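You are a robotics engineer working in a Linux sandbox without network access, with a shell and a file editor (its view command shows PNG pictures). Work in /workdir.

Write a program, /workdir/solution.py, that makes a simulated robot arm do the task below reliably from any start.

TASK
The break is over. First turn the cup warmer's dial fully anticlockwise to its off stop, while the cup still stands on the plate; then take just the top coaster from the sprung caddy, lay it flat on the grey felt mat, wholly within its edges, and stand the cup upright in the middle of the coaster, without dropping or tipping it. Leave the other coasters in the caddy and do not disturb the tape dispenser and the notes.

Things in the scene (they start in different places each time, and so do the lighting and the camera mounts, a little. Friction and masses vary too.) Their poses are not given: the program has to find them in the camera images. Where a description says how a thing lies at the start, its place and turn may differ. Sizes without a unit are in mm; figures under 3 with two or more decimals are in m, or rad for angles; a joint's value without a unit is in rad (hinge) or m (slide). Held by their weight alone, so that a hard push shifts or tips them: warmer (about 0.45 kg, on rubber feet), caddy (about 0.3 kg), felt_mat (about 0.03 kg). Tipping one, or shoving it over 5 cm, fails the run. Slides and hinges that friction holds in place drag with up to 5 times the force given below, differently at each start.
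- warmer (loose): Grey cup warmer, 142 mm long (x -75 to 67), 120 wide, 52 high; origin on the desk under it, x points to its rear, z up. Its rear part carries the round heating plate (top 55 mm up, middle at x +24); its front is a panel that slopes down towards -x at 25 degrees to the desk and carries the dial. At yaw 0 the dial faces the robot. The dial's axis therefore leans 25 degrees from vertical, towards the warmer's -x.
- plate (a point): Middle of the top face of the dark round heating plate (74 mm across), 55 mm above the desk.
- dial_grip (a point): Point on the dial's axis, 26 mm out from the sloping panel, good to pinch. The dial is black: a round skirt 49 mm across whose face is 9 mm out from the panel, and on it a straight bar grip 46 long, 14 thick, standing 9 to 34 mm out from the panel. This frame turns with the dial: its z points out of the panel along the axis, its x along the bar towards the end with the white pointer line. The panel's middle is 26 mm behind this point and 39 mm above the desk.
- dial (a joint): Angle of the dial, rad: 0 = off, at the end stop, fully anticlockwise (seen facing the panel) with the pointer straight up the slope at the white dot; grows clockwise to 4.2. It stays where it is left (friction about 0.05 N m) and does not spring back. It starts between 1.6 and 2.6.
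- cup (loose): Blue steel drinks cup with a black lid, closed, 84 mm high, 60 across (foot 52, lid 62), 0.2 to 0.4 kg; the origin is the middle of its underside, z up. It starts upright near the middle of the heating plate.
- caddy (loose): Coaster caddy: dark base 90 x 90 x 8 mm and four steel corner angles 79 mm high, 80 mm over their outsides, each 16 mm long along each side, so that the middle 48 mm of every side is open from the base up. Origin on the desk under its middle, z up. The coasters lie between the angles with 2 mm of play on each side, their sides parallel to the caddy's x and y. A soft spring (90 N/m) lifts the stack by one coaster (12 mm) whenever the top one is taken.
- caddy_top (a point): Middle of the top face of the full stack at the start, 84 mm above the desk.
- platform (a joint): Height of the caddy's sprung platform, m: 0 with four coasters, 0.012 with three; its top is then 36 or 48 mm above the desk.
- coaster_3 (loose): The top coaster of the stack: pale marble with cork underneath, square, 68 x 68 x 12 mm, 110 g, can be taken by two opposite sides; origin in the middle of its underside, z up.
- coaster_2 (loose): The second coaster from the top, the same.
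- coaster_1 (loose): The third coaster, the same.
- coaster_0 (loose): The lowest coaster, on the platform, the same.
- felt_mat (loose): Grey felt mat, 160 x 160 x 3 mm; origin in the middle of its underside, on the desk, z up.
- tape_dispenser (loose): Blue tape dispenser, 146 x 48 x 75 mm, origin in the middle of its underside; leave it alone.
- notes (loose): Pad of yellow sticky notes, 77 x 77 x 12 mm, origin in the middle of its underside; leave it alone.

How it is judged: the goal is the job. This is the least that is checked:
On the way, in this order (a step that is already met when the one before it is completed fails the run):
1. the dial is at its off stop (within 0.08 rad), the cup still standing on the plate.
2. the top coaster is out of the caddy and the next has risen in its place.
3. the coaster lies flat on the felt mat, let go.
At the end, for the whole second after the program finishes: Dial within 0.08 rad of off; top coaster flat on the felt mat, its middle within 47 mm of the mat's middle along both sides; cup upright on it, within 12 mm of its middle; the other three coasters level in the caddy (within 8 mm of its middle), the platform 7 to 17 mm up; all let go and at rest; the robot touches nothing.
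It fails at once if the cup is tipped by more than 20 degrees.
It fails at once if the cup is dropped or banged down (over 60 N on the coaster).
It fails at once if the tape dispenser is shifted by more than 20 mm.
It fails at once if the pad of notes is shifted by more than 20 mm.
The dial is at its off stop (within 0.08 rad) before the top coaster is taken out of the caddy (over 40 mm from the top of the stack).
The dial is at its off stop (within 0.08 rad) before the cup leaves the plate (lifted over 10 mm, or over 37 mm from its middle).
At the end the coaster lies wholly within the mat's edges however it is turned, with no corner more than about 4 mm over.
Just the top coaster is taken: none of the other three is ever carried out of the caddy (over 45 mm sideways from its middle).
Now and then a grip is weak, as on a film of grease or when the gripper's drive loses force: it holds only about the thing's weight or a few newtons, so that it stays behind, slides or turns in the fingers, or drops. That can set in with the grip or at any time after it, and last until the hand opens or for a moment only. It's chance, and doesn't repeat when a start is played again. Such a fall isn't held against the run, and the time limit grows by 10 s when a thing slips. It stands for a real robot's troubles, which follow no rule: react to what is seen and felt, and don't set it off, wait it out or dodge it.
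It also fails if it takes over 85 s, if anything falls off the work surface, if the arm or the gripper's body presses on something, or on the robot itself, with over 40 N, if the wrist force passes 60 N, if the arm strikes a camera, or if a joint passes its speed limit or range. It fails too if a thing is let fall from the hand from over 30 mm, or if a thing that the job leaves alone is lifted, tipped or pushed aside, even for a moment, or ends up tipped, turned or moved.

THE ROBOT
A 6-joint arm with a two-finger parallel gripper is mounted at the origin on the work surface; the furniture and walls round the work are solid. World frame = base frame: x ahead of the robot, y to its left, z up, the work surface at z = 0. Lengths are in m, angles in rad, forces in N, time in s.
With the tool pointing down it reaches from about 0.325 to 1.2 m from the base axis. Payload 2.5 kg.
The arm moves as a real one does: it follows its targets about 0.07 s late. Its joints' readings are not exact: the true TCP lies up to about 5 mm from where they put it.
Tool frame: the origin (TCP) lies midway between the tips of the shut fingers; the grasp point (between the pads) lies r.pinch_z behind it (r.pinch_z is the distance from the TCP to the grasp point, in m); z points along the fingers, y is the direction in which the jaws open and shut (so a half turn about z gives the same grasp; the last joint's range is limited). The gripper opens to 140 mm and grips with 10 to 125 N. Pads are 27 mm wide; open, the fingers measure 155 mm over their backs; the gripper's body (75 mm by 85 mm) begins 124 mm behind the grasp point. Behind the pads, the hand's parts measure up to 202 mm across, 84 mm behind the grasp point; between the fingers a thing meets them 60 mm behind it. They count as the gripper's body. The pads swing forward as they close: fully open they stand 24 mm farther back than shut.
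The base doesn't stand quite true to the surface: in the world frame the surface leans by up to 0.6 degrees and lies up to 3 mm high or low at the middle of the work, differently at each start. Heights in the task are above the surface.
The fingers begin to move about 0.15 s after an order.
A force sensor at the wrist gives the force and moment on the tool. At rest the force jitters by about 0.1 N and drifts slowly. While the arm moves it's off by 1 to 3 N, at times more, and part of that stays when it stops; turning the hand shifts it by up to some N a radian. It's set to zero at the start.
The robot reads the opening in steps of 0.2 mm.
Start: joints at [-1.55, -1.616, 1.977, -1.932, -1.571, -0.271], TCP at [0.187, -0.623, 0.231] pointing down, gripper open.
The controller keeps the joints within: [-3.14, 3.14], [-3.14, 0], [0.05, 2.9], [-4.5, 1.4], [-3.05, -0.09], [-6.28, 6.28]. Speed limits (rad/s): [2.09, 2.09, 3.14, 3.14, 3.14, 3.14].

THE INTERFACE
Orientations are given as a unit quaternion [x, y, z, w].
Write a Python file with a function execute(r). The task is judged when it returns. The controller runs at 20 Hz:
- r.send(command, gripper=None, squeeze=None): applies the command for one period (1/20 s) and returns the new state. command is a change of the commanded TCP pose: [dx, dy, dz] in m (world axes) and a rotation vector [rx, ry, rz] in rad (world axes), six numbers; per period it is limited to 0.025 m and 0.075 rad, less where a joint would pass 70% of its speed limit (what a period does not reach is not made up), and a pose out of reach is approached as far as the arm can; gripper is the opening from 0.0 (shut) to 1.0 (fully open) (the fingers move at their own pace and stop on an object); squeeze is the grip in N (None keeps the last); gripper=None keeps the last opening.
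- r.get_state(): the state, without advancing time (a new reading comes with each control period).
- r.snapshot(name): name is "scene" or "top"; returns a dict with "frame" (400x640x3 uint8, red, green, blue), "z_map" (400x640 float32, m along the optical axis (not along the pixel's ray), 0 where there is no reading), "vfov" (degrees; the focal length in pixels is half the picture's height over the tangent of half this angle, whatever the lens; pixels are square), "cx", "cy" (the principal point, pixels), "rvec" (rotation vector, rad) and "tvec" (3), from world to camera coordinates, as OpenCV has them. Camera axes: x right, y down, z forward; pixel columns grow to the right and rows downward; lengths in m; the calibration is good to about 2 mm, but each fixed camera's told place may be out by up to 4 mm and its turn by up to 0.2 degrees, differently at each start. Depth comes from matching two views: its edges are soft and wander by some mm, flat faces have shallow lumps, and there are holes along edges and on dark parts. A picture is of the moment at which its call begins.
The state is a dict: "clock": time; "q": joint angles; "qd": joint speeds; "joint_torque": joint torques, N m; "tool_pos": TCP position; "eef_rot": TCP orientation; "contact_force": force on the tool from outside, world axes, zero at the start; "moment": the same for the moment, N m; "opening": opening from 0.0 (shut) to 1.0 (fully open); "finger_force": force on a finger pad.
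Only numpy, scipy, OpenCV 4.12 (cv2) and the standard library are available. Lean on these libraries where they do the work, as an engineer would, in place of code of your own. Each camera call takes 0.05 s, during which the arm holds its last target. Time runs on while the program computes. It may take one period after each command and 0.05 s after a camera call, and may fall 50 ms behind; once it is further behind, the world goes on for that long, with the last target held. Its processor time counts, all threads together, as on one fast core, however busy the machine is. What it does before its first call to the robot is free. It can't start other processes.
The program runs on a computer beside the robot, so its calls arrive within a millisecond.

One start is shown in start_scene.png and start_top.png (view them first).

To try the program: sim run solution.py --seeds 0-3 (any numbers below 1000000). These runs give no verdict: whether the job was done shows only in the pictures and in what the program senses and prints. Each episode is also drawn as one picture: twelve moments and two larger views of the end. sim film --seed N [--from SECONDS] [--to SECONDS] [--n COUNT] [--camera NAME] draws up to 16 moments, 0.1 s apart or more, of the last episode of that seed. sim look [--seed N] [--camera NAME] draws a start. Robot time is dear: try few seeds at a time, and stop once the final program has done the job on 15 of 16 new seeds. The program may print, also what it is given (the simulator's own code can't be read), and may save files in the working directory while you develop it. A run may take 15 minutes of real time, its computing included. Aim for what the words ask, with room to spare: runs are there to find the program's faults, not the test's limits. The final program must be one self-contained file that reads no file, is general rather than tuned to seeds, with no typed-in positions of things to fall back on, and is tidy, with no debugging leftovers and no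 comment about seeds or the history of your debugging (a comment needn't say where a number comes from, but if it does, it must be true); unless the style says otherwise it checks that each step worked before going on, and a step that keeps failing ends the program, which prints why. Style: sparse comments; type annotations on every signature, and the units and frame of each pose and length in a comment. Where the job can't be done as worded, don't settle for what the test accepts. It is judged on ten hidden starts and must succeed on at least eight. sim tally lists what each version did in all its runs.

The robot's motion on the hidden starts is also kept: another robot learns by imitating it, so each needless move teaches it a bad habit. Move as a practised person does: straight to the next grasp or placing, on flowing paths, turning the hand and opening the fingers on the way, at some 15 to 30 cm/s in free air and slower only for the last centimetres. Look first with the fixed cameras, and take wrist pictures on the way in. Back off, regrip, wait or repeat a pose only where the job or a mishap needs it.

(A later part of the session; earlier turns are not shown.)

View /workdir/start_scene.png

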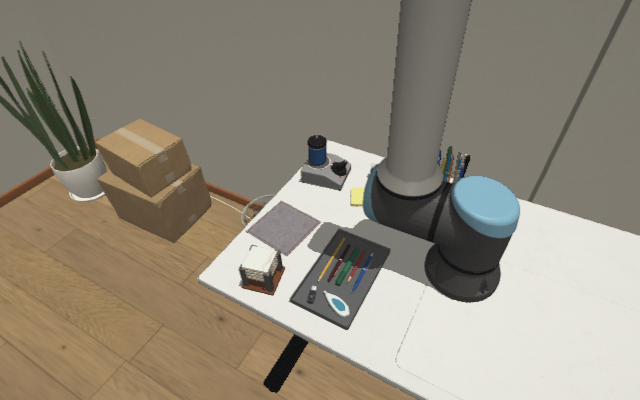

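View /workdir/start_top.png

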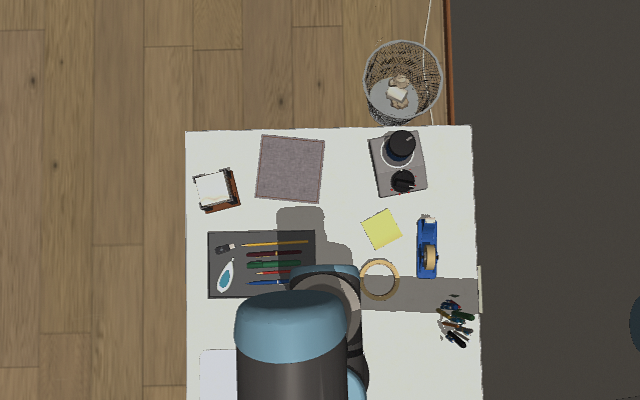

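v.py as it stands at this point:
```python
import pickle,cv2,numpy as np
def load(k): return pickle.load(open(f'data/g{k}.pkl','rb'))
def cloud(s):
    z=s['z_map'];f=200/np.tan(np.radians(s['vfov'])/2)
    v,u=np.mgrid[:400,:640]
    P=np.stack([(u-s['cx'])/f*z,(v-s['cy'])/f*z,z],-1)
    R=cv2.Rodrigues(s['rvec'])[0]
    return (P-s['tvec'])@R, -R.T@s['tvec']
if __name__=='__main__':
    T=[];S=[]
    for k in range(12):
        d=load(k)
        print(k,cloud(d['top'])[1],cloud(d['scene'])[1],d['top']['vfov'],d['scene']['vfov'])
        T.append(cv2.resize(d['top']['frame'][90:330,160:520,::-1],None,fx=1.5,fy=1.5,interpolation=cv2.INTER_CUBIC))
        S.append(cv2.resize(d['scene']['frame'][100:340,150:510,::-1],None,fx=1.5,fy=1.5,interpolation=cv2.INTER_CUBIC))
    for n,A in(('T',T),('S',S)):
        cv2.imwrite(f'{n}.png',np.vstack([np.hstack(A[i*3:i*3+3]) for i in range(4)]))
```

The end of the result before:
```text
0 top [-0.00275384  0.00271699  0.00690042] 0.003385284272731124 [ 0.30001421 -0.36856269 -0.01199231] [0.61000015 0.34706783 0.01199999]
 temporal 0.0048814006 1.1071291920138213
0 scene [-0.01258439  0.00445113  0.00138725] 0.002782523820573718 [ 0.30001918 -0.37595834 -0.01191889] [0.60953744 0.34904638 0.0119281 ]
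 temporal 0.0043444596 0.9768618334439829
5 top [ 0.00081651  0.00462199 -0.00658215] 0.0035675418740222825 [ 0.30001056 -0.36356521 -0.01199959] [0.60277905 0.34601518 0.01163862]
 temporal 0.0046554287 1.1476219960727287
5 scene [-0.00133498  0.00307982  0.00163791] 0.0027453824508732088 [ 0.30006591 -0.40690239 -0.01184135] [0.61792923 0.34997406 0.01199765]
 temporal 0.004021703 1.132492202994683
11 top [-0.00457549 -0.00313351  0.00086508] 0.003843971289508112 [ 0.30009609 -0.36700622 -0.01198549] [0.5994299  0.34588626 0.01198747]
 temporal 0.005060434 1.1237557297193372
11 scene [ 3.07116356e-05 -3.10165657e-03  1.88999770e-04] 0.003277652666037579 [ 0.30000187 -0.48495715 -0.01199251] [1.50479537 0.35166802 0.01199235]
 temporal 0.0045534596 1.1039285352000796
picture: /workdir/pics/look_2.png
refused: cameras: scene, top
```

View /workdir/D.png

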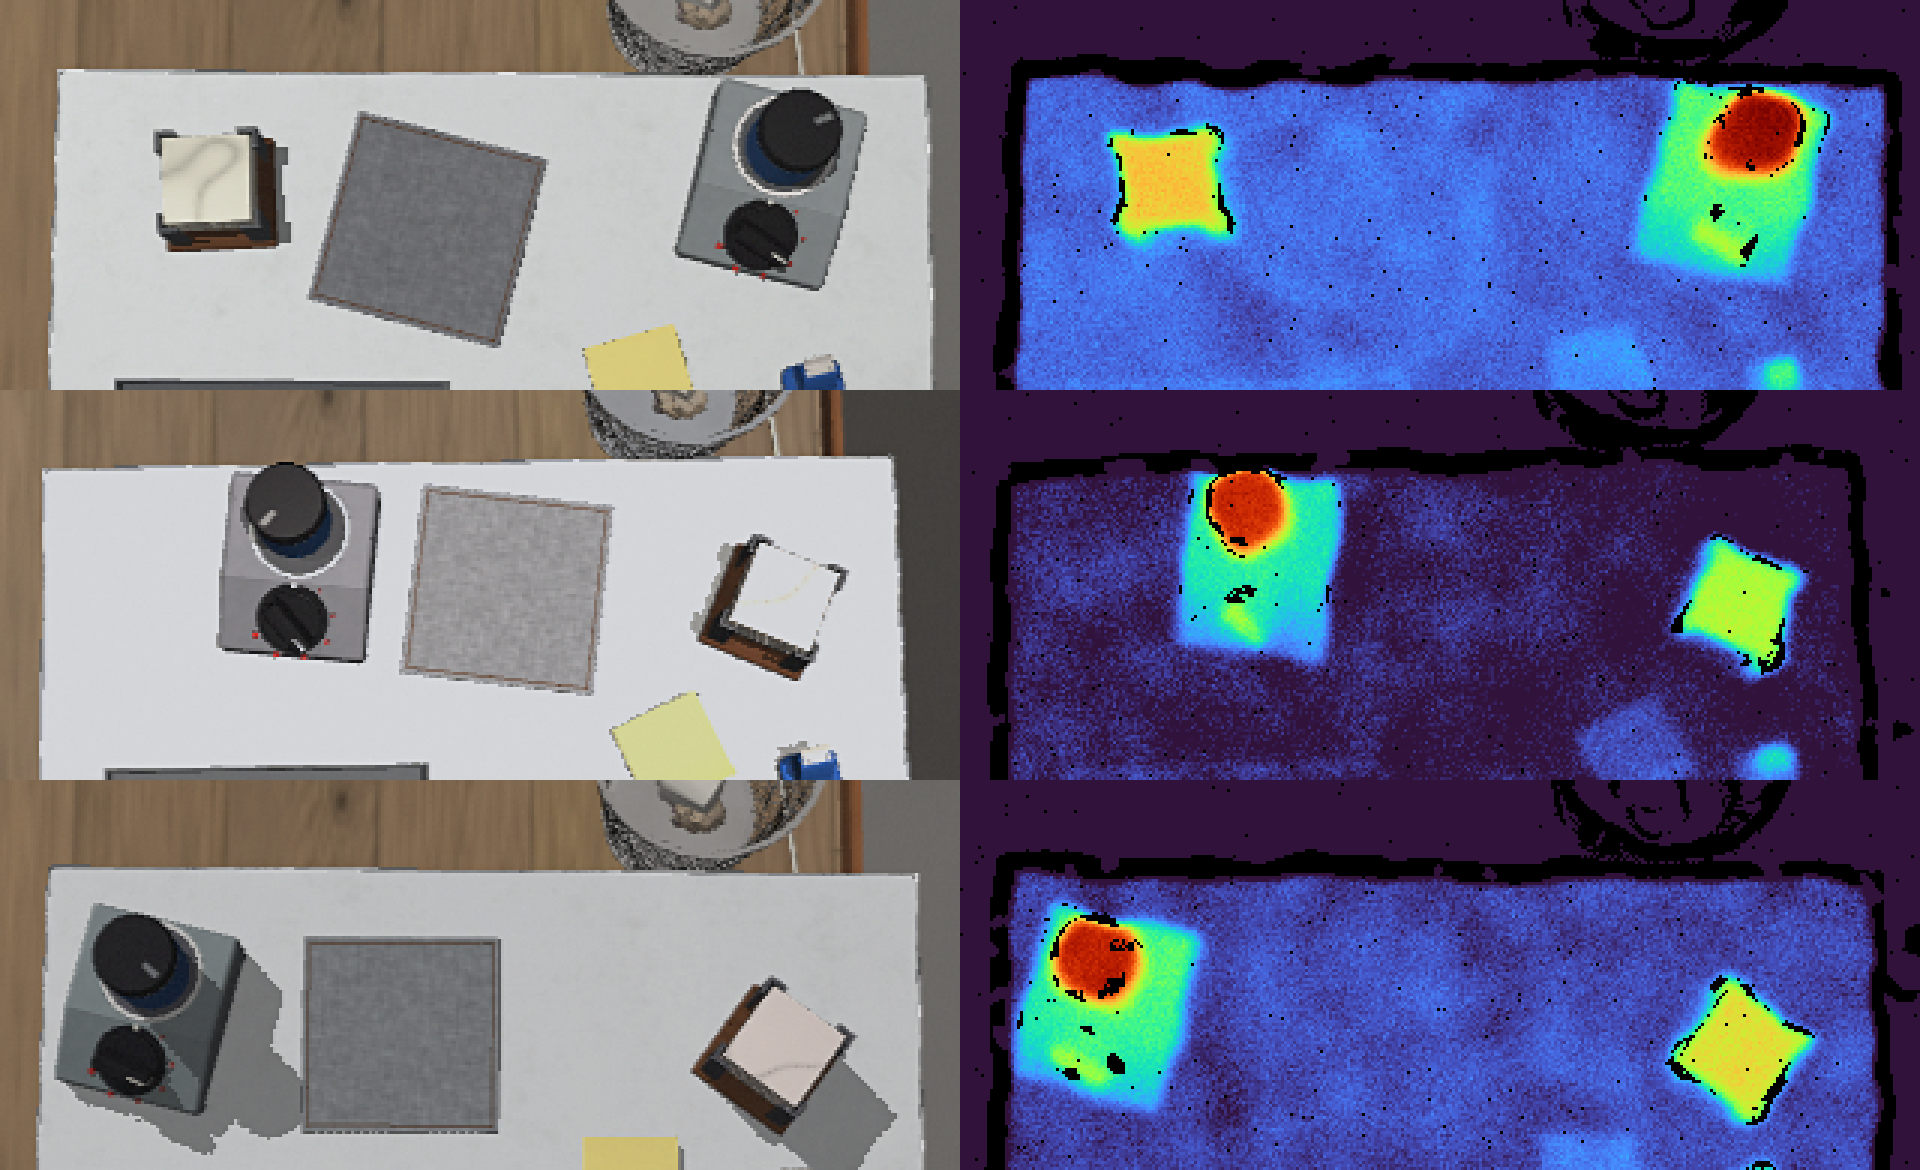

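```bash
cd /workdir; cat > v3.py <<'E'
from v import *
from scipy import ndimage as ni
rows=[]
for k in (0,3,6,10):
  d=load(k);P,c=cloud(d['top']);ok=(P[...,0]>.35)&(d['top']['z_map']>0)
  row=[]
  for lo,hi,off in((.12,.16,(-.03,0,-.08)),(.07,.10,(0,0,-.03))):
    m=ni.binary_opening(ok&(P[...,2]>lo)&(P[...,2]<hi),iterations=5)
    X=np.median(P[m],0)+off
    for n,w in(('top',45),('scene',38)):
      s=d[n];f=200/np.tan(np.radians(s['vfov'])/2);p=cv2.Rodrigues(s['rvec'])[0]@X+s['tvec'];u=int(p[0]/p[2]*f+s['cx']);v=int(p[1]/p[2]*f+s['cy'])
      im=(255*(s['frame'][v-w:v+w,u-w:u+w,::-1]/255)**.6).astype('u1')
      row.append(cv2.resize(im,(450,450),interpolation=cv2.INTER_NEAREST))
  rows.append(np.hstack(row))
cv2.imwrite('D.png',np.vstack(rows))
E
python3 v3.py
```

View /workdir/D.png

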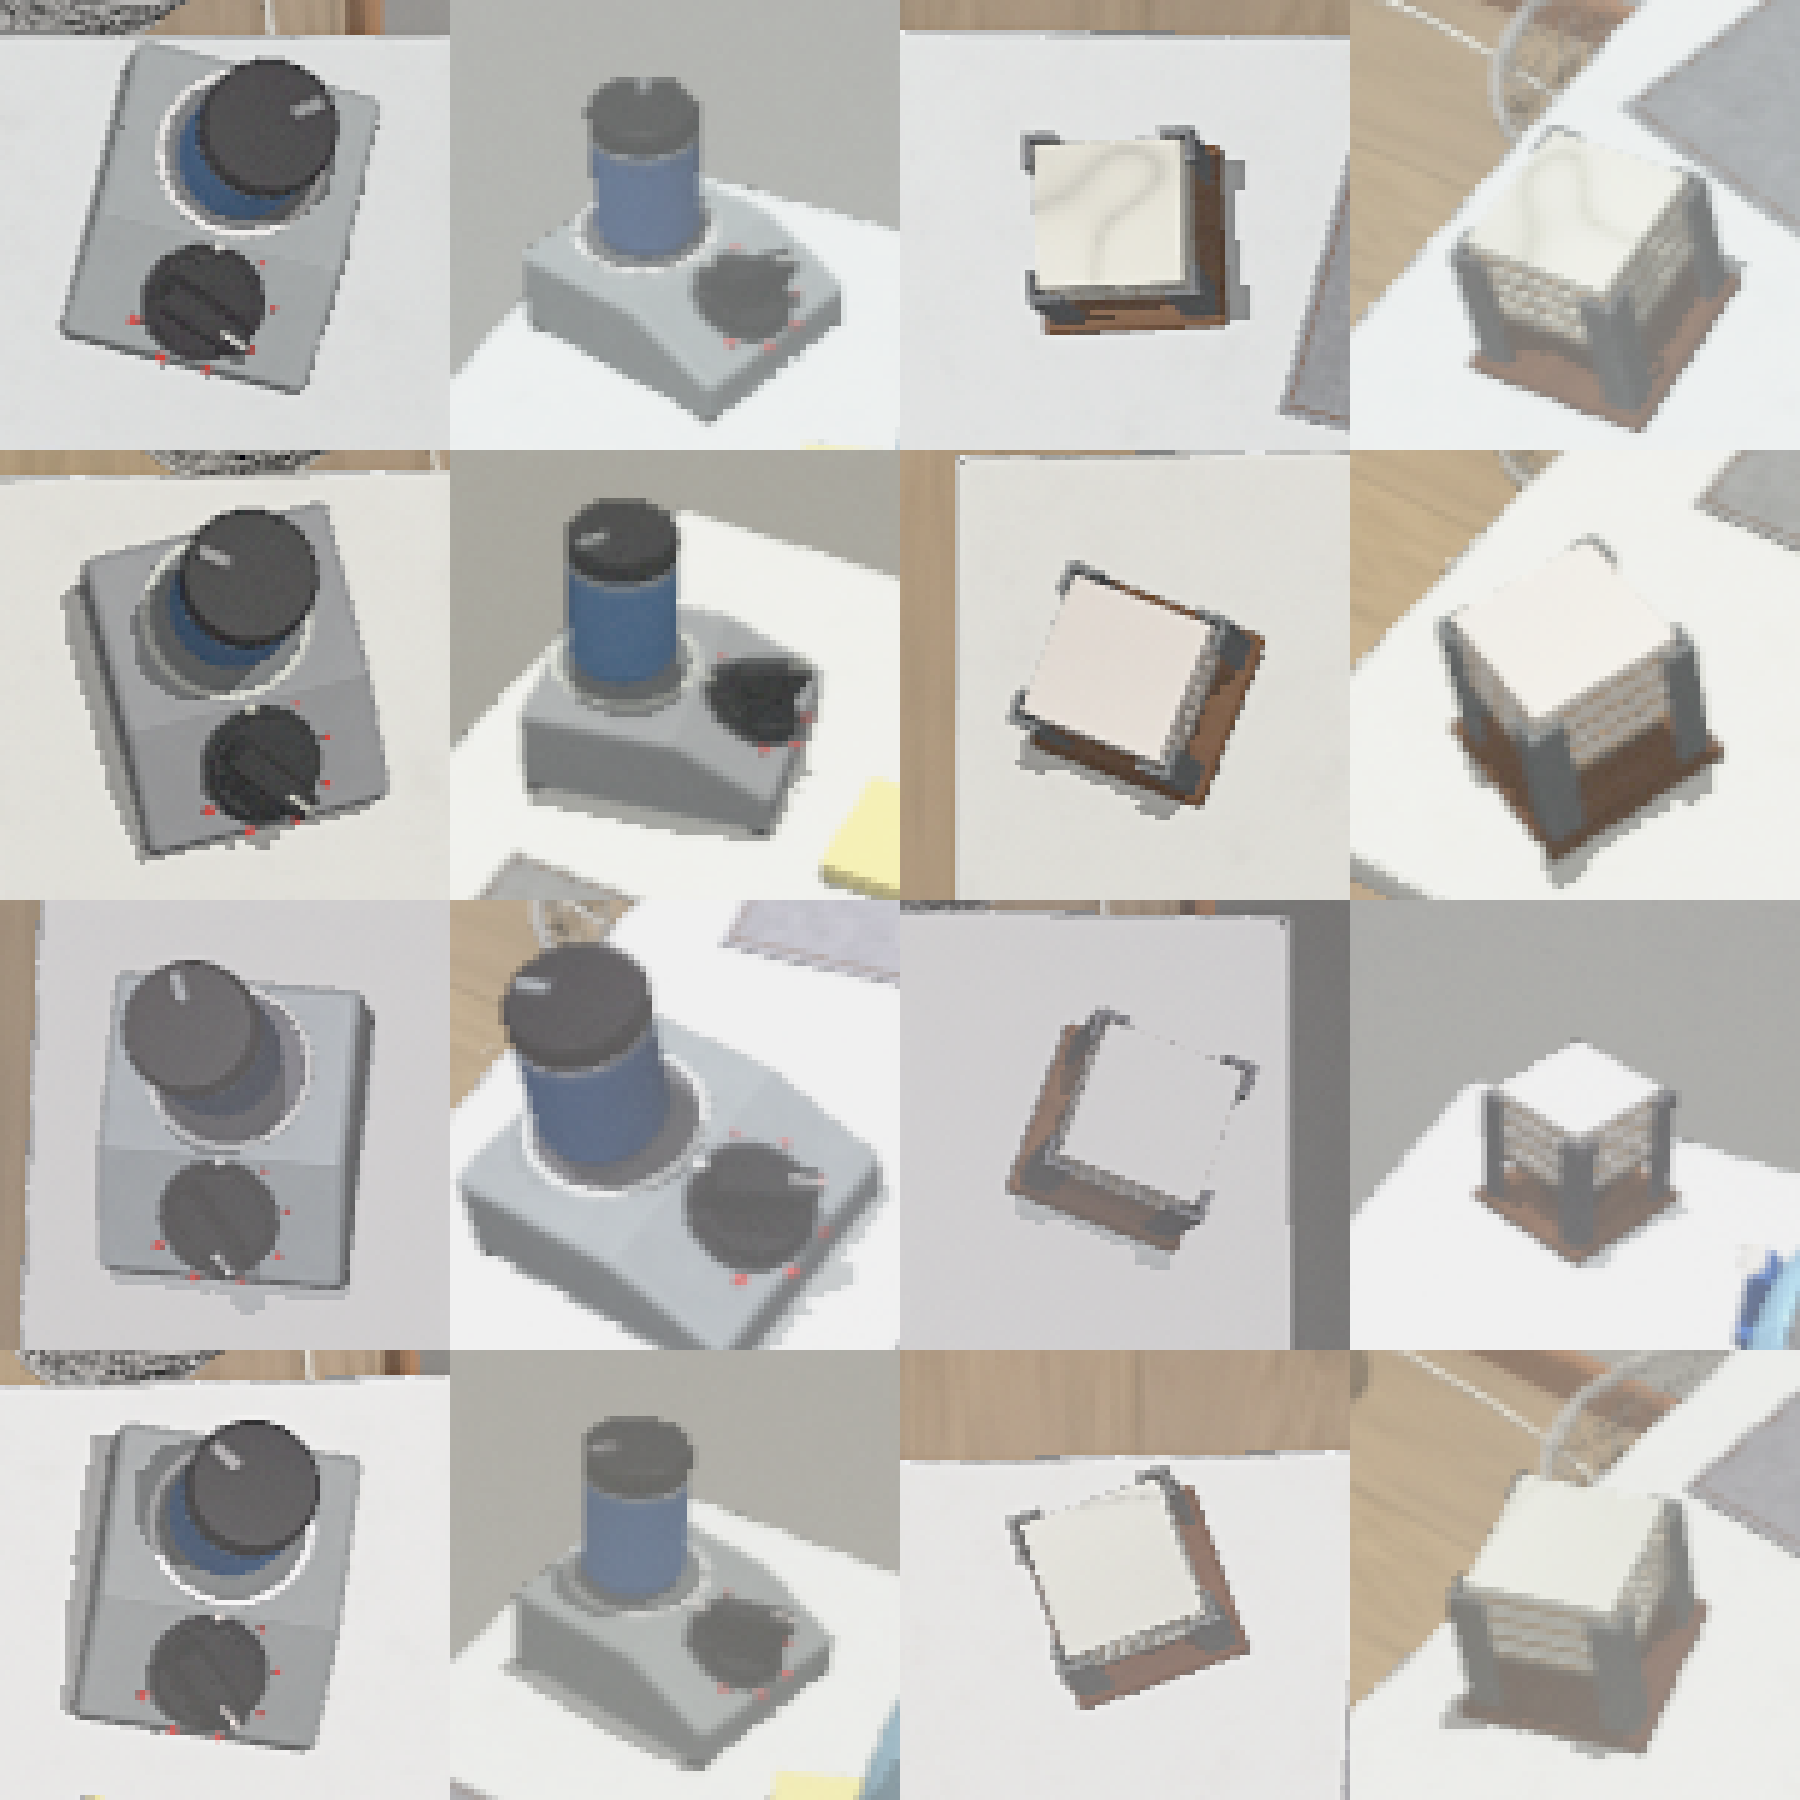

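```bash
cd /workdir; cat > per.py <<'E'
from __future__ import annotations

from dataclasses import dataclass
from typing import Any, Callable

import cv2
import numpy as np
from scipy import ndimage
from scipy.spatial.transform import Rotation

Array = np.ndarray
UP = np.array([0.0, 0.0, 1.0])

# Sizes in m; heights are above the desk, the rest in each thing's own frame.
PANEL_SLOPE = np.radians(25.0)
PANEL_MIDDLE = np.array([-0.047, 0.0, 0.039])
PANEL_AXES = Rotation.from_rotvec([0.0, -PANEL_SLOPE, 0.0]).as_matrix()  # x up the slope, z out of the panel
SKIRT_RADIUS, SKIRT_FACE, BAR_TOP, BAR_THICKNESS = 0.0245, 0.009, 0.034, 0.014
PLATE_X, PLATE_TOP = 0.024, 0.055
CUP_HEIGHT, LID_RADIUS = 0.084, 0.031
STACK_TOP, COASTER_SIDE, COASTER_THICKNESS = 0.084, 0.068, 0.012
MAT_SIDE, MAT_THICKNESS = 0.160, 0.003

# Map of the space ahead of the robot: world x along the rows, world y along the columns, m.
CELL = 0.002
GRID_X, GRID_Y = np.meshgrid(np.arange(0.25, 0.80, CELL), np.arange(-0.50, 0.50, CELL), indexing="ij")


class Failure(Exception):
    """A step that cannot be completed."""


def yaw_matrix(yaw: float) -> Array:
    return Rotation.from_rotvec([0.0, 0.0, yaw]).as_matrix()


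def wrap(angle: float, period: float) -> float:
    return (angle + period / 2) % period - period / 2


class View:
    """One camera picture. Points are in the world frame, m; heights are above the desk as this camera sees it."""

    def __init__(self, shots: list[dict[str, Any]], desk: Array | None = None) -> None:
        shot = shots[0]
        self.rot = cv2.Rodrigues(np.asarray(shot["rvec"], float))[0]
        self.shift = np.asarray(shot["tvec"], float)
        self.eye = -self.rot.T @ self.shift
        self.centre = np.array([shot["cx"], shot["cy"]])
        rows, cols = shot["z_map"].shape
        self.focal = rows / 2 / np.tan(np.radians(shot["vfov"]) / 2)
        self.colour = shot["frame"].astype(np.float32)
        self.shade = np.log(self.colour.mean(axis=2) + 10.0)
        depths = np.array([s["z_map"] for s in shots])
        depth = depths.sum(axis=0) / np.maximum((depths > 0).sum(axis=0), 1)
        v, u = np.nonzero(depth)
        rays = np.c_[(np.c_[u, v] - self.centre) / self.focal, np.ones(len(u))]
        self.cloud = (rays * depth[v, u, None] - self.shift) @ self.rot
        self.desk = self._fit_desk() if desk is None else desk

    def _fit_desk(self) -> Array:
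        """Plane z = a x + b y + c through the desk's depth points."""
        points = self.cloud[(np.abs(self.cloud[:, 2]) < 0.025) & (np.hypot(*self.cloud[:, :2].T) < 0.8)][::3]
        terms = np.c_[points[:, :2], np.ones(len(points))]
        plane = np.array([0.0, 0.0, np.median(points[:, 2])])
        for band in (0.012, 0.008, 0.007, 0.007):
            near = np.abs(terms @ plane - points[:, 2]) < band
            plane = np.linalg.lstsq(terms[near], points[near, 2], rcond=None)[0]
        return plane

    def project(self, points: Array) -> Array:
        cam = points @ self.rot.T + self.shift
        return cam[..., :2] / cam[..., 2:] * self.focal + self.centre

    def sample(self, image: Array, pixels: Array) -> Array:
        return cv2.remap(image, pixels.astype(np.float32), None, cv2.INTER_LINEAR, borderMode=cv2.BORDER_REPLICATE)

    def heights(self) -> Array:
        """Height of the highest point seen in each map cell; NaN where nothing is seen."""
        height = self.cloud[:, 2] - self.cloud[:, :2] @ self.desk[:2] - self.desk[2]
        cell = np.round((self.cloud[:, :2] - [GRID_X[0, 0], GRID_Y[0, 0]]) / CELL).astype(int)
        inside = np.all((cell >= 0) & (cell < GRID_X.shape), axis=1)
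        grid = np.full(GRID_X.shape, np.nan, np.float32)
        np.fmax.at(grid, tuple(cell[inside].T), height[inside])
        gap, nearest = ndimage.distance_transform_edt(np.isnan(grid), return_indices=True)
        return np.where(gap <= 2, grid[tuple(nearest)], np.nan)


@dataclass
class Outline:
    """Edge points and a direction out of the thing at each, in the thing's frame, m."""
    points: Array
    outward: Array
    sign: Array  # +1 darker inside, -1 lighter inside, 0 either

    def __add__(self, other: Outline) -> Outline:
        return Outline(np.r_[self.points, other.points], np.r_[self.outward, other.outward], np.r_[self.sign, other.sign])


def segment(start: tuple, end: tuple, outward: tuple, sign: int, count: int) -> Outline:
    return Outline(np.linspace(start, end, count), np.tile(outward, (count, 1)), np.full(count, sign))


def circle(centre: Array, axes: Array, radius: float, count: int = 48) -> Outline:
    angles = np.linspace(0, 2 * np.pi, count, endpoint=False)
    outward = np.c_[np.cos(angles), np.sin(angles), np.zeros(count)] @ axes.T
    return Outline(centre + radius * outward, outward, np.ones(count))


def square(side: float, height: float, sign: int, along: Array) -> Outline:
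    """Points at the distances `along` from the middle of each side."""
    points = np.c_[np.full(len(along), side / 2), along, np.full(len(along), height)]
    turns = [yaw_matrix(k * np.pi / 2) for k in range(4)]
    return Outline(np.vstack([points @ t.T for t in turns]),
                   np.repeat([t[:, 0] for t in turns], len(along), axis=0), np.full(4 * len(along), sign))


def place(points: Array, poses: Array) -> Array:
    """Points of a thing's frame in the world, for each pose [x, y, z, yaw]."""
    cos, sin = np.cos(poses[:, 3:]), np.sin(poses[:, 3:])
    x, y, z = points.T
    return np.stack([poses[:, :1] + cos * x - sin * y, poses[:, 1:2] + sin * x + cos * y, poses[:, 2:3] + z], axis=-1)


def fit_outline(view: View, outline: Outline, pose: Array, reach: float, turn: float) -> tuple[Array, float]:
    """Pose [x, y, z, yaw] within `reach` (m) and `turn` (rad) that lays the outline on the picture's edges; its score."""
    step, turn_step = 0.002, 0.05
    for level in range(4):
        shifts = np.arange(-round(reach / step), round(reach / step) + 1) * step
        turns = np.arange(-round(turn / turn_step), round(turn / turn_step) + 1) * turn_step
        poses = pose + np.stack(np.meshgrid(shifts, shifts, [0.0], turns), axis=-1).reshape(-1, 4)
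        half = outline.outward * (0.0022 if level == 0 else 0.0016)
        outer, inner = (view.sample(view.shade, view.project(place(outline.points + s * half, poses))) for s in (1, -1))
        rise = np.tanh((outer - inner) / 0.8)
        scores = np.where(outline.sign == 0, np.abs(rise), rise * outline.sign).mean(axis=1)
        pose = poses[np.argmax(scores)]
        reach, turn = step, turn_step if turn else 0.0
        step, turn_step = step / 2, turn_step / 2
    return pose, float(scores.max())


def disc_mean(mask: Array, inner: float, outer: float) -> Array:
    """Share of the ring between two radii (m) about each map cell that the mask covers."""
    n = int(outer / CELL)
    radius = np.hypot(*np.mgrid[-n:n + 1, -n:n + 1]) * CELL
    kernel = ((radius >= inner) & (radius <= outer)).astype(np.float32)
    return cv2.filter2D(mask.astype(np.float32), -1, kernel / kernel.sum(), borderType=cv2.BORDER_CONSTANT)


def peak(score: Array, least: float, name: str) -> Array:
    """World x, y (m) of the middle of the map's best patch."""
    if score.max() < least:
        raise Failure(f"cannot see the {name}")
    labels, _ = ndimage.label(score > score.max() - 0.1)
    patch = labels == labels.flat[np.argmax(score)]
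    return np.array([GRID_X[patch].mean(), GRID_Y[patch].mean()])


def find_cup(view: View, heights: Array, foot: float) -> Array:
    """World x, y (m) of the cup standing `foot` above the desk."""
    top = foot + CUP_HEIGHT
    score = disc_mean(np.abs(heights - top) < 0.012, 0, 0.028) - disc_mean(heights > top - 0.025, 0.045, 0.06)
    xy = peak(score, 0.5, "cup")
    lid = circle(UP * (top - 0.002), np.eye(3), LID_RADIUS - 0.0005)
    return fit_outline(view, lid, np.r_[xy, 0, 0], 0.008, 0)[0][:2]


def skirt_outline() -> Outline:
    return circle(PANEL_MIDDLE + PANEL_AXES[:, 2] * (SKIRT_FACE - 0.002), PANEL_AXES, SKIRT_RADIUS)


def find_warmer(view: View, heights: Array, cup: Array) -> Array:
    """Pose [x, y, z, yaw] of the warmer under the cup at world `cup` (m)."""
    body = (heights > 0.018) & (np.hypot(GRID_X - cup[0], GRID_Y - cup[1]) < 0.115)
    body &= np.hypot(GRID_X - cup[0], GRID_Y - cup[1]) > 0.078
    yaw = np.arctan2(cup[1] - GRID_Y[body].mean(), cup[0] - GRID_X[body].mean())
    dial = cup - yaw_matrix(yaw)[:2, 0] * (PLATE_X - PANEL_MIDDLE[0])
    skirt = skirt_outline()
    pose = np.r_[cup - yaw_matrix(yaw)[:2, 0] * PLATE_X, 0, yaw]
    pose = fit_outline(view, skirt, pose, 0.024, 0)[0]
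    dial = place(PANEL_MIDDLE[None], pose[None])[0, 0, :2]
    yaw = np.arctan2(*(cup - dial)[::-1])
    pose = np.r_[dial - yaw_matrix(yaw)[:2, 0] * PANEL_MIDDLE[0], 0, yaw]
    outline = skirt + segment((-0.074, -0.052, 0.026), (-0.074, 0.052, 0.026), (-1, 0, 0), 0, 20)
    for side in (-1, 1):
        outline += segment((-0.015, side * 0.059, 0.051), (0.06, side * 0.059, 0.051), (0, side, 0), 0, 16)
        outline += segment((-0.068, side * 0.059, 0.029), (-0.023, side * 0.059, 0.049), (0, side, 0), 0, 10)
    pose = fit_outline(view, outline, pose, 0.008, 0.15)[0]
    return fit_outline(view, skirt, pose, 0.002, 0)[0]


def read_dial(view: View, warmer: Array) -> tuple[float, float]:
    """Dial angle (rad, clockwise from off) by the white pointer, and the pointer's contrast."""
    angles = np.arange(-0.5, 4.5, 0.02)
    radii = np.linspace(0.009, 0.020, 8)
    on_panel = np.stack([np.outer(np.cos(angles), radii), -np.outer(np.sin(angles), radii),
                         np.full((len(angles), len(radii)), BAR_TOP)], axis=-1)
    points = place((PANEL_MIDDLE + on_panel @ PANEL_AXES.T).reshape(-1, 3), warmer[None])
    light = view.sample(view.colour.min(axis=2), view.project(points)).reshape(len(angles), -1)
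    return angles, light


def caddy_outline() -> Outline:
    corners = np.r_[np.linspace(-0.038, -0.026, 4), np.linspace(0.026, 0.038, 4)]
    return square(COASTER_SIDE, STACK_TOP, -1, np.linspace(-0.031, 0.031, 16)) + square(0.080, 0.079, 1, corners)


def find_caddy(view: View, heights: Array) -> Array:
    """Pose [x, y, z, yaw] of the caddy's top coaster, z being the desk under it."""
    score = disc_mean(np.abs(heights - STACK_TOP) < 0.012, 0, 0.034) - disc_mean(heights > 0.03, 0.062, 0.075)
    xy = peak(score, 0.5, "caddy")
    return fit_outline(view, caddy_outline(), np.r_[xy, 0, 0], 0.008, np.pi / 4)[0]


def find_mat(view: View, heights: Array) -> Array:
    """Pose [x, y, z, yaw] of the felt mat: a flat patch of fine texture with a square outline."""
    shade = view.sample(view.shade, view.project(np.stack([GRID_X, GRID_Y, np.full(GRID_X.shape, MAT_THICKNESS)], axis=-1)))
    flat = np.abs(heights) < 0.014
    desk_shade = np.percentile(shade[flat], 75)
    grain = cv2.blur(np.minimum(np.abs(shade - cv2.medianBlur(shade, 5)), 0.04), (5, 5))
    felt = flat & (shade < desk_shade - 0.1) & (grain>0.008)
    xy = peak(disc_mean(felt, 0, 0.08) - disc_mean(felt, 0.115, 0.125), 0.5, "mat")
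    outline = square(MAT_SIDE, MAT_THICKNESS, 1, np.linspace(-0.07, 0.07, 12))
    return fit_outline(view, outline, np.r_[xy, 0, 0], 0.014, np.pi / 4), felt, grain
E
cat > t.py <<'E'
from per import *
from v import load
import time
np.set_printoptions(precision=4,suppress=True,linewidth=160)
tiles=[];pol=[];fl=[]
def crop(view,X,outs,w=40,sc=5):
    c=view.project(X).astype(int);u0,v0=c-w
    im=cv2.resize((255*(view.colour[v0:v0+2*w,u0:u0+2*w,::-1]/255)**.6).astype('u1'),None,fx=sc,fy=sc,interpolation=cv2.INTER_NEAREST)
    for o,p in outs:
        for q in view.project(place(o.points,p[None]))[0]: cv2.circle(im,tuple(np.round((q-[u0,v0]+.5)*sc).astype(int)),1,(0,255,0),-1)
    return im
for k in range(12):
    d=load(k);t=time.process_time()
    T=View([d['top'],d['top2']]);S=View([d['scene'],d['scene2']]);H=T.heights()
    cup=find_cup(T,H,PLATE_TOP);w=find_warmer(T,H,cup);c=find_caddy(T,H);(m,ms),felt,grain=find_mat(T,H)
    a,l=read_dial(T,w);t=time.process_time()-t
    ws=fit_outline(S,skirt_outline(),w,.012,0)[0];cs=fit_outline(S,caddy_outline(),c,.012,.1)[0]
    near=np.hypot(GRID_X-c[0],GRID_Y-c[1])
    print(k,'%.2f'%t,w,c,m,'%.2f'%ms,'dial %.2f'%a[l.mean(1).argmax()],'cup in w',(yaw_matrix(w[3]).T@np.r_[cup-w[:2],0])[:2])
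    print('    S-T',(ws-w)[:2]*1e3,(cs-c)[[0,1,3]]*1e3,'desk',T.desk,S.desk,'stack',np.nanmean(H[near<.022]),np.nanmean(S.heights()[near<.022]))
    lid=circle(UP*.137,np.eye(3),.0305)
    tiles.append(np.hstack([crop(T,w[:3]+UP*.07,[(skirt_outline(),w),(lid,np.r_[cup,0,0])]),crop(T,c[:3]+UP*.06,[(caddy_outline(),c)],25,8)]))
    pol.append(cv2.resize(np.clip(l.T*1.5,0,255).astype('u1'),(1000,48),interpolation=cv2.INTER_NEAREST))
    fl.append(np.hstack([felt*255,np.clip(grain*8000,0,255)]).astype('u1')[:200])
cv2.imwrite('D.png',np.vstack([np.hstack(tiles[i*2:i*2+2]) for i in range(4)]))
cv2.imwrite('E.png',np.vstack(pol+fl[:5]))
E
python3 t.py
```

View /workdir/D.png

View /workdir/E.png

```text
0 0.65 [ 0.5201 -0.2386  0.     -0.2374] [0.5061 0.2116 0.     0.0375] [ 0.4793  0.0419  0.     -0.25  ] 0.55 dial 2.30 cup in w [0.0141 0.0053]
    S-T [-11.    14.75] [-6.75 -2.25 -6.25] desk [0.0006 0.0072 0.009 ] [-0.0037  0.0103  0.0038] stack 0.08235068 -0.067136355
1 0.61 [ 0.5145 -0.2131  0.      0.0391] [0.4947 0.2714 0.     0.1438] [0.5096 0.0104 0.     0.0063] 0.46 dial 1.94 cup in w [0.0293 0.0035]
    S-T [ 6.  15.5] [ 2.25  5.   18.75] desk [ 0.0083  0.0015 -0.0039] [ 0.0116  0.0023 -0.0023] stack 0.08459891 -0.11119254
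2 0.60 [ 0.5167 -0.2213  0.     -0.2027] [0.4602 0.2673 0.     0.175 ] [ 0.447   0.0593  0.     -0.175 ] 0.55 dial 1.96 cup in w [ 0.0259 -0.0051]
    S-T [-8.25 15.25] [-7.   6.  12.5] desk [0.0035 0.0099 0.0012] [ 0.002   0.0124 -0.008 ] stack 0.0809343 -0.07947068
3 0.61 [ 0.4952 -0.1603  0.      0.2207] [ 0.4852  0.2574  0.     -0.375 ] [0.4461 0.0396 0.     0.0188] 0.51 dial 3.20 cup in w [0.032  0.0002]
    S-T [ 5.25 13.75] [2.75 0.5  6.25] desk [-0.0087  0.0035 -0.0017] [-0.0078  0.0033 -0.0008] stack 0.08422804 -0.04485078
4 0.60 [ 0.4735 -0.1713  0.     -0.2142] [ 0.4713  0.2717  0.     -0.0375] [ 0.4657  0.0706  0.     -0.0125] 0.35 dial 2.46 cup in w [0.0274 0.0088]
    S-T [10.  8.] [ 4.75 -0.25 18.75] desk [-0.0093 -0.      0.0057] [-0.0074 -0.0006  0.0079] stack 0.083751716 -0.06648693
5 0.59 [ 0.5234  0.1287  0.     -0.1108] [ 0.4718 -0.2541  0.     -0.425 ] [ 0.4947 -0.0396  0.     -0.1375] 0.32 dial 2.74 cup in w [0.0194 0.0021]
    S-T [-7.  9.] [  4.5    1.75 -62.5 ] desk [-0.002   0.0107 -0.007 ] [-0.0007  0.0086  0.0018] stack 0.08488111 0.075545825
6 0.60 [ 0.4877  0.2428  0.     -0.0615] [ 0.4947 -0.2851  0.     -0.35  ] [0.4859 0.0003 0.     0.175 ] 0.27 dial 2.64 cup in w [ 0.0219 -0.0002]
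    S-T [-2.5   4.75] [ 3.25 -1.25 25.  ] desk [-0.0055  0.0022  0.0085] [-0.0063  0.0032 -0.0004] stack 0.08310947 0.0795944
7 0.59 [ 0.5083 -0.2431  0.     -0.1423] [0.4843 0.2816 0.     0.2063] [ 0.4877  0.1135  0.     -0.1063] 0.40 dial 2.08 cup in w [0.0292 0.0003]
    S-T [ 0.25 13.25] [-3.  0. 25.] desk [0.008  0.0116 0.0017] [ 0.0039  0.0106 -0.0028] stack 0.083738126 -0.0706558
8 0.59 [0.4707 0.1432 0.     0.1471] [ 0.5179 -0.1821  0.      0.2875] [ 0.492  -0.0275  0.     -0.1313] 0.29 dial 2.00 cup in w [0.027  0.0017]
    S-T [ 9.25 10.75] [  6.5   0.  -25. ] desk [-0.0057  0.001   0.0102] [-0.001  -0.0017 -0.0001] stack 0.08342758 0.08111749
9 0.60 [0.5156 0.2582 0.     0.1394] [ 0.5162 -0.286   0.      0.2562] [ 0.4562  0.0487  0.     -0.2188] 0.37 dial 2.08 cup in w [0.0287 0.0038]
    S-T [-10.5   11.75] [-8.75  5.25  6.25] desk [-0.0074 -0.0022  0.0014] [-0.0057  0.0011  0.0008] stack 0.08332386 0.08208533
10 0.59 [ 0.5073 -0.2145  0.     -0.1771] [0.5348 0.2067 0.     0.3125] [ 0.48    0.0234  0.     -0.0813] 0.47 dial 2.70 cup in w [0.0181 0.0031]
    S-T [-7.   11.75] [  1.    0.  -12.5] desk [-0.0071  0.0098  0.0064] [-0.0065  0.0064  0.0062] stack 0.08077406 -0.05445273
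11 0.61 [ 0.4804  0.2454  0.     -0.2738] [ 0.4444 -0.2419  0.     -0.6375] [0.4606 0.0526 0.     0.0125] 0.47 dial 2.12 cup in w [0.018  0.0048]
    S-T [ 1.5 15.5] [  1.5    4.25 -18.75] desk [ 0.0019 -0.0027  0.0011] [ 0.0016 -0.003   0.0004] stack 0.08362995 0.08113311
```

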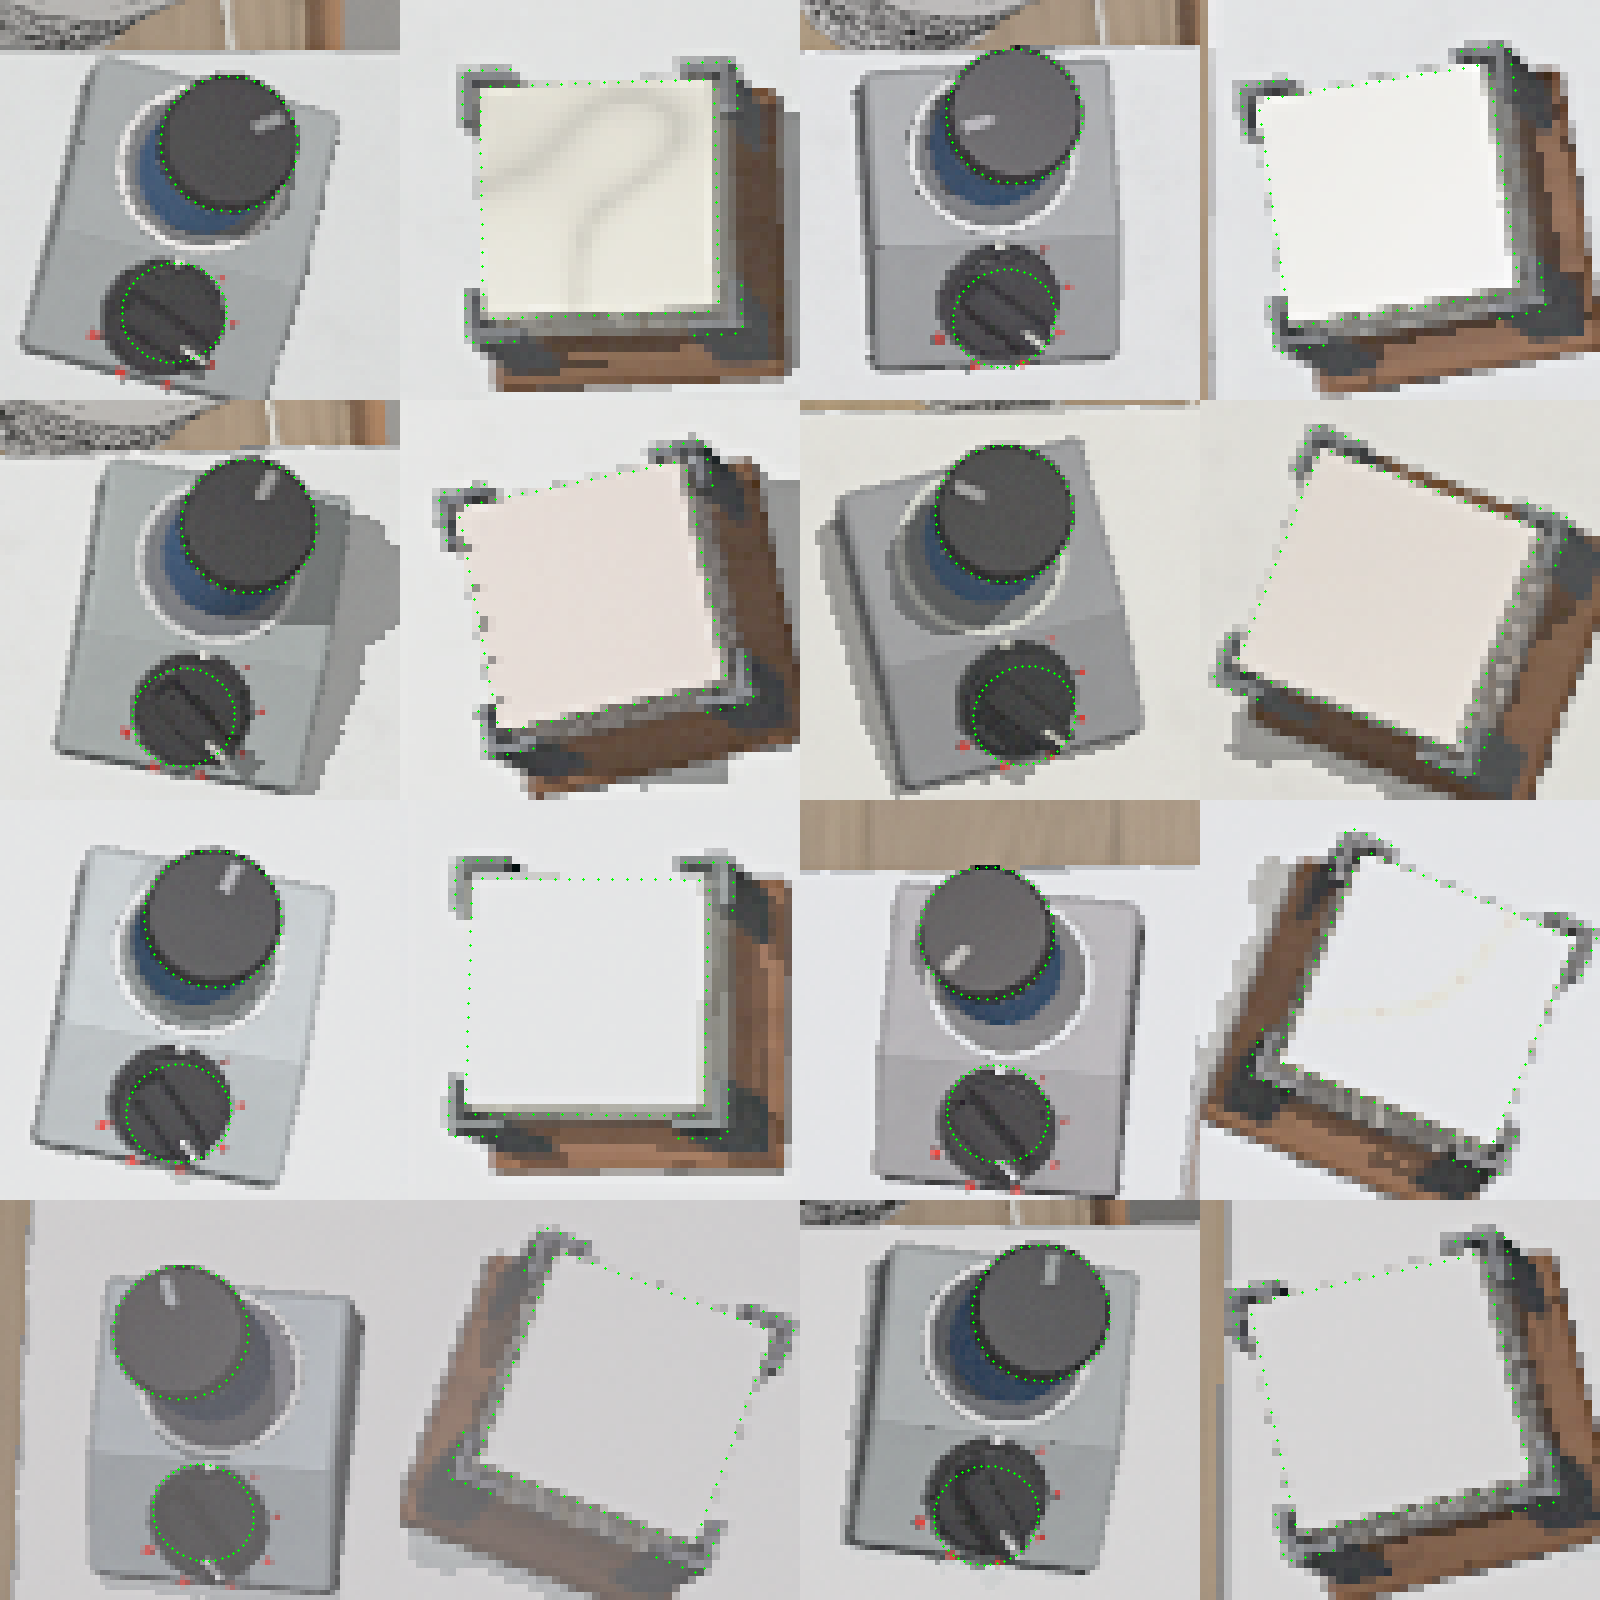

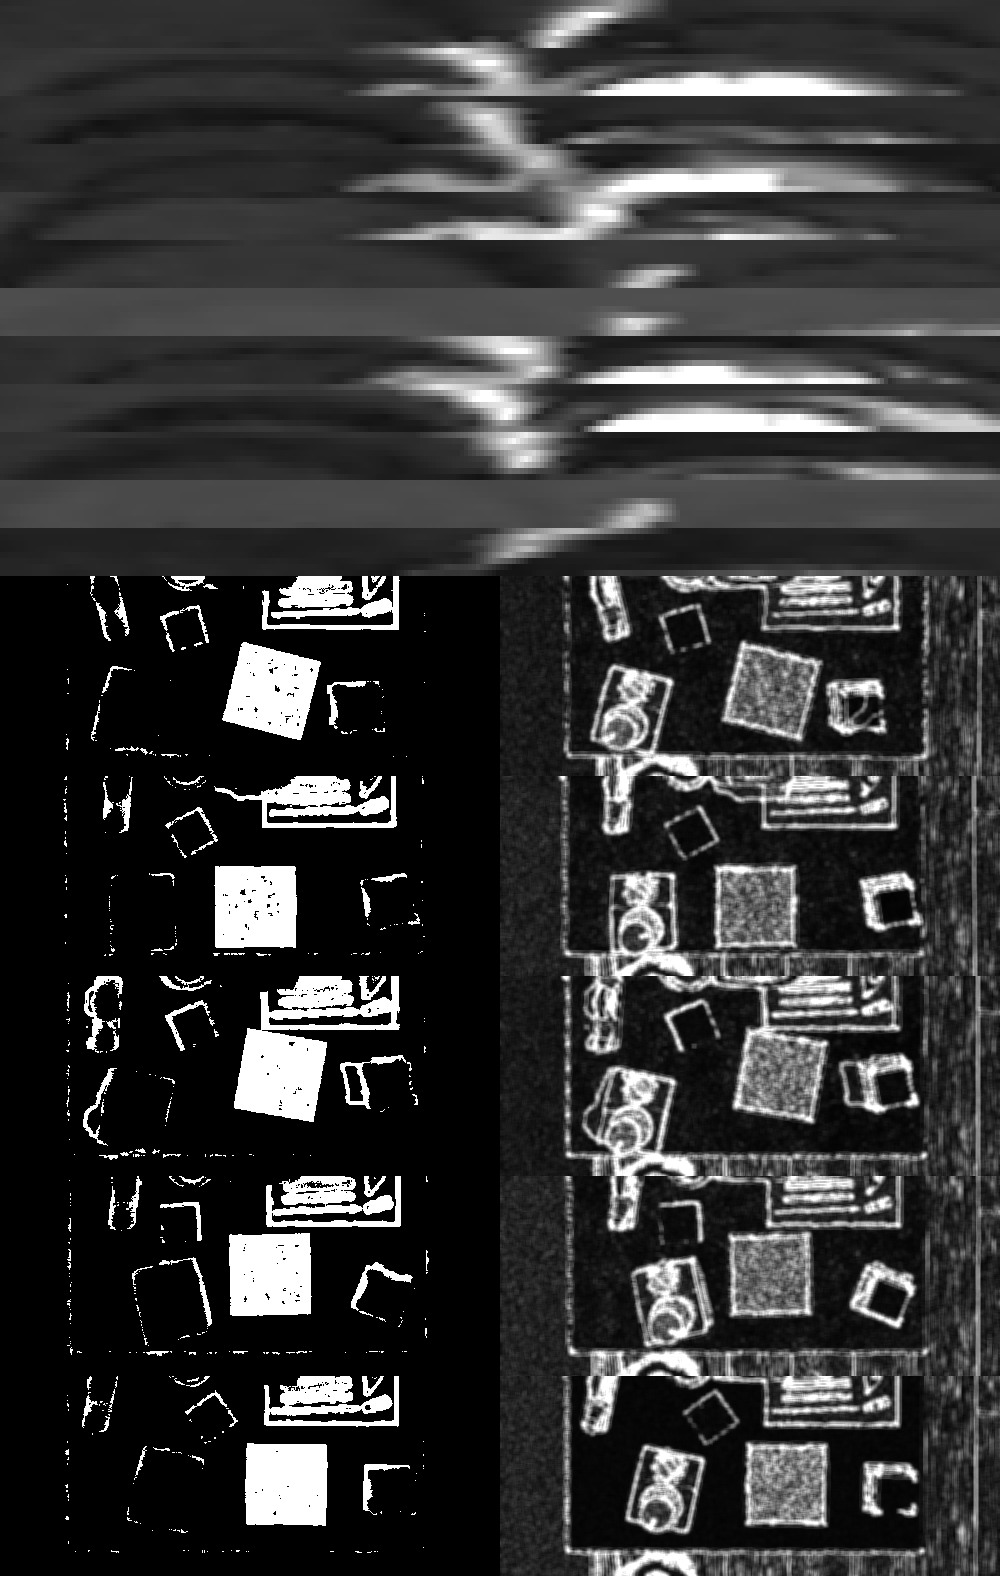

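```bash
cd /workdir; cat > t2.py <<'E'
from per import *
import per
from v import load
np.set_printoptions(precision=4,suppress=True,linewidth=160)
per.skirt_outline=lambda r=.029:circle(PANEL_MIDDLE,PANEL_AXES,r)
acc=0;acc2=0;acc3=0
for k in range(12):
    d=load(k)
    T=View([d['top'],d['top2']]);S=View([d['scene'],d['scene2']]);H=T.heights()
    cup=find_cup(T,H,PLATE_TOP);w=find_warmer(T,H,cup)
    rs=np.arange(.027,.032,.0005)
    sc=[fit_outline(T,per.skirt_outline(r),w,.004,0)[1] for r in rs]
    ws=fit_outline(S,per.skirt_outline(),w,.012,0)[0]
    c=find_caddy(T,H);cs=fit_outline(S,caddy_outline(),c,.012,.1)[0]
    a,l=read_dial(T,w);ang=a[l.mean(1).argmax()]
    print(k,w,rs[np.argmax(sc)],max(sc),'cup in w',(yaw_matrix(w[3]).T@np.r_[cup-w[:2],0])[:2],(ws-w)[:2]*1e3,(cs-c)[:2]*1e3,ang)
    g=np.arange(-.09,.09,.0003);X,Y=np.meshgrid(-g,-g,indexing='ij')
    Z=np.minimum(.052,.039+(X+.047)*np.tan(PANEL_SLOPE))
    def smp(P): return T.sample(T.colour,T.project(place(P.reshape(-1,3),w[None])).reshape(600,600,2))
    acc=acc+smp(np.stack([X,Y,Z],-1))
    acc2=acc2+smp(PANEL_MIDDLE+np.stack([X/2,Y/2,0*Z+BAR_TOP],-1)@(PANEL_AXES@yaw_matrix(-ang)).T)
im=np.hstack([acc,acc2])[...,::-1]/12;im=(255*(im/255)**.6).astype('u1')
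for i in range(0,1200,100): cv2.line(im,(i,0),(i,600),(0,255,0),1);cv2.line(im,(0,i),(1200,i),(0,255,0),1)
cv2.imwrite('D.png',im)
E
python3 t2.py
```

View /workdir/D.png

```text
0 [ 0.5155 -0.2342  0.     -0.2412] 0.029 0.7620398191114267 cup in w [0.0196 0.0021] [-7.5  -0.75] [-6.75 -2.25] 1.9000000000000021
1 [ 0.5199 -0.2122  0.      0.0427] 0.029500000000000002 0.6697250503348187 cup in w [0.0239 0.0027] [3. 2.] [2.25 5.  ] 2.2400000000000024
2 [ 0.5178 -0.2269  0.     -0.2041] 0.0285 0.744543829622368 cup in w [0.0238 0.0001] [-6.5   9.75] [-7.  6.] 2.2600000000000025
3 [ 0.5003 -0.1582  0.      0.2181] 0.029 0.7192684277736893 cup in w [ 0.0265 -0.0007] [ 3.75 -0.75] [2.75 0.5 ] 2.3800000000000026
4 [ 0.4758 -0.1679  0.     -0.2145] 0.029 0.782382657751441 cup in w [0.0259 0.0049] [ 7.5 -7. ] [ 4.75 -0.25] 2.3600000000000025
5 [ 0.5144  0.1298  0.     -0.1133] 0.0285 0.7129771050919468 cup in w [0.0285 0.0021] [ 6.25 -1.  ] [4.5  1.75] 2.3600000000000025
6 [ 0.4806  0.2415  0.     -0.056 ] 0.029500000000000002 0.5306066758930683 cup in w [0.029  0.0013] [ 4.5 -2.5] [ 3.25 -1.25] 2.4600000000000026
7 [ 0.5154 -0.2447  0.     -0.1405] 0.029 0.6899376108000675 cup in w [0.0219 0.0007] [-7.   2.5] [-3.  0.] 2.4800000000000026
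8 [0.4767 0.1445 0.     0.1524] 0.029 0.7181609566323459 cup in w [0.0209 0.0012] [ 5.25 -1.  ] [6.5 0. ] 2.3200000000000025
9 [0.5182 0.2602 0.     0.1414] 0.029 0.7772728449975451 cup in w [0.0258 0.0022] [-8.25  2.  ] [-8.75  5.25] 2.2200000000000024
10 [ 0.4995 -0.2133  0.     -0.1766] 0.029500000000000002 0.5698522094171494 cup in w [0.026  0.0032] [ 0.5 -2.5] [1. 0.] 2.3800000000000026
11 [ 0.4791  0.2548  0.     -0.2369] 0.029 0.7441227231174707 cup in w [ 0.0216 -0.0047] [1.25 1.75] [1.5  4.25] 1.760000000000002
```

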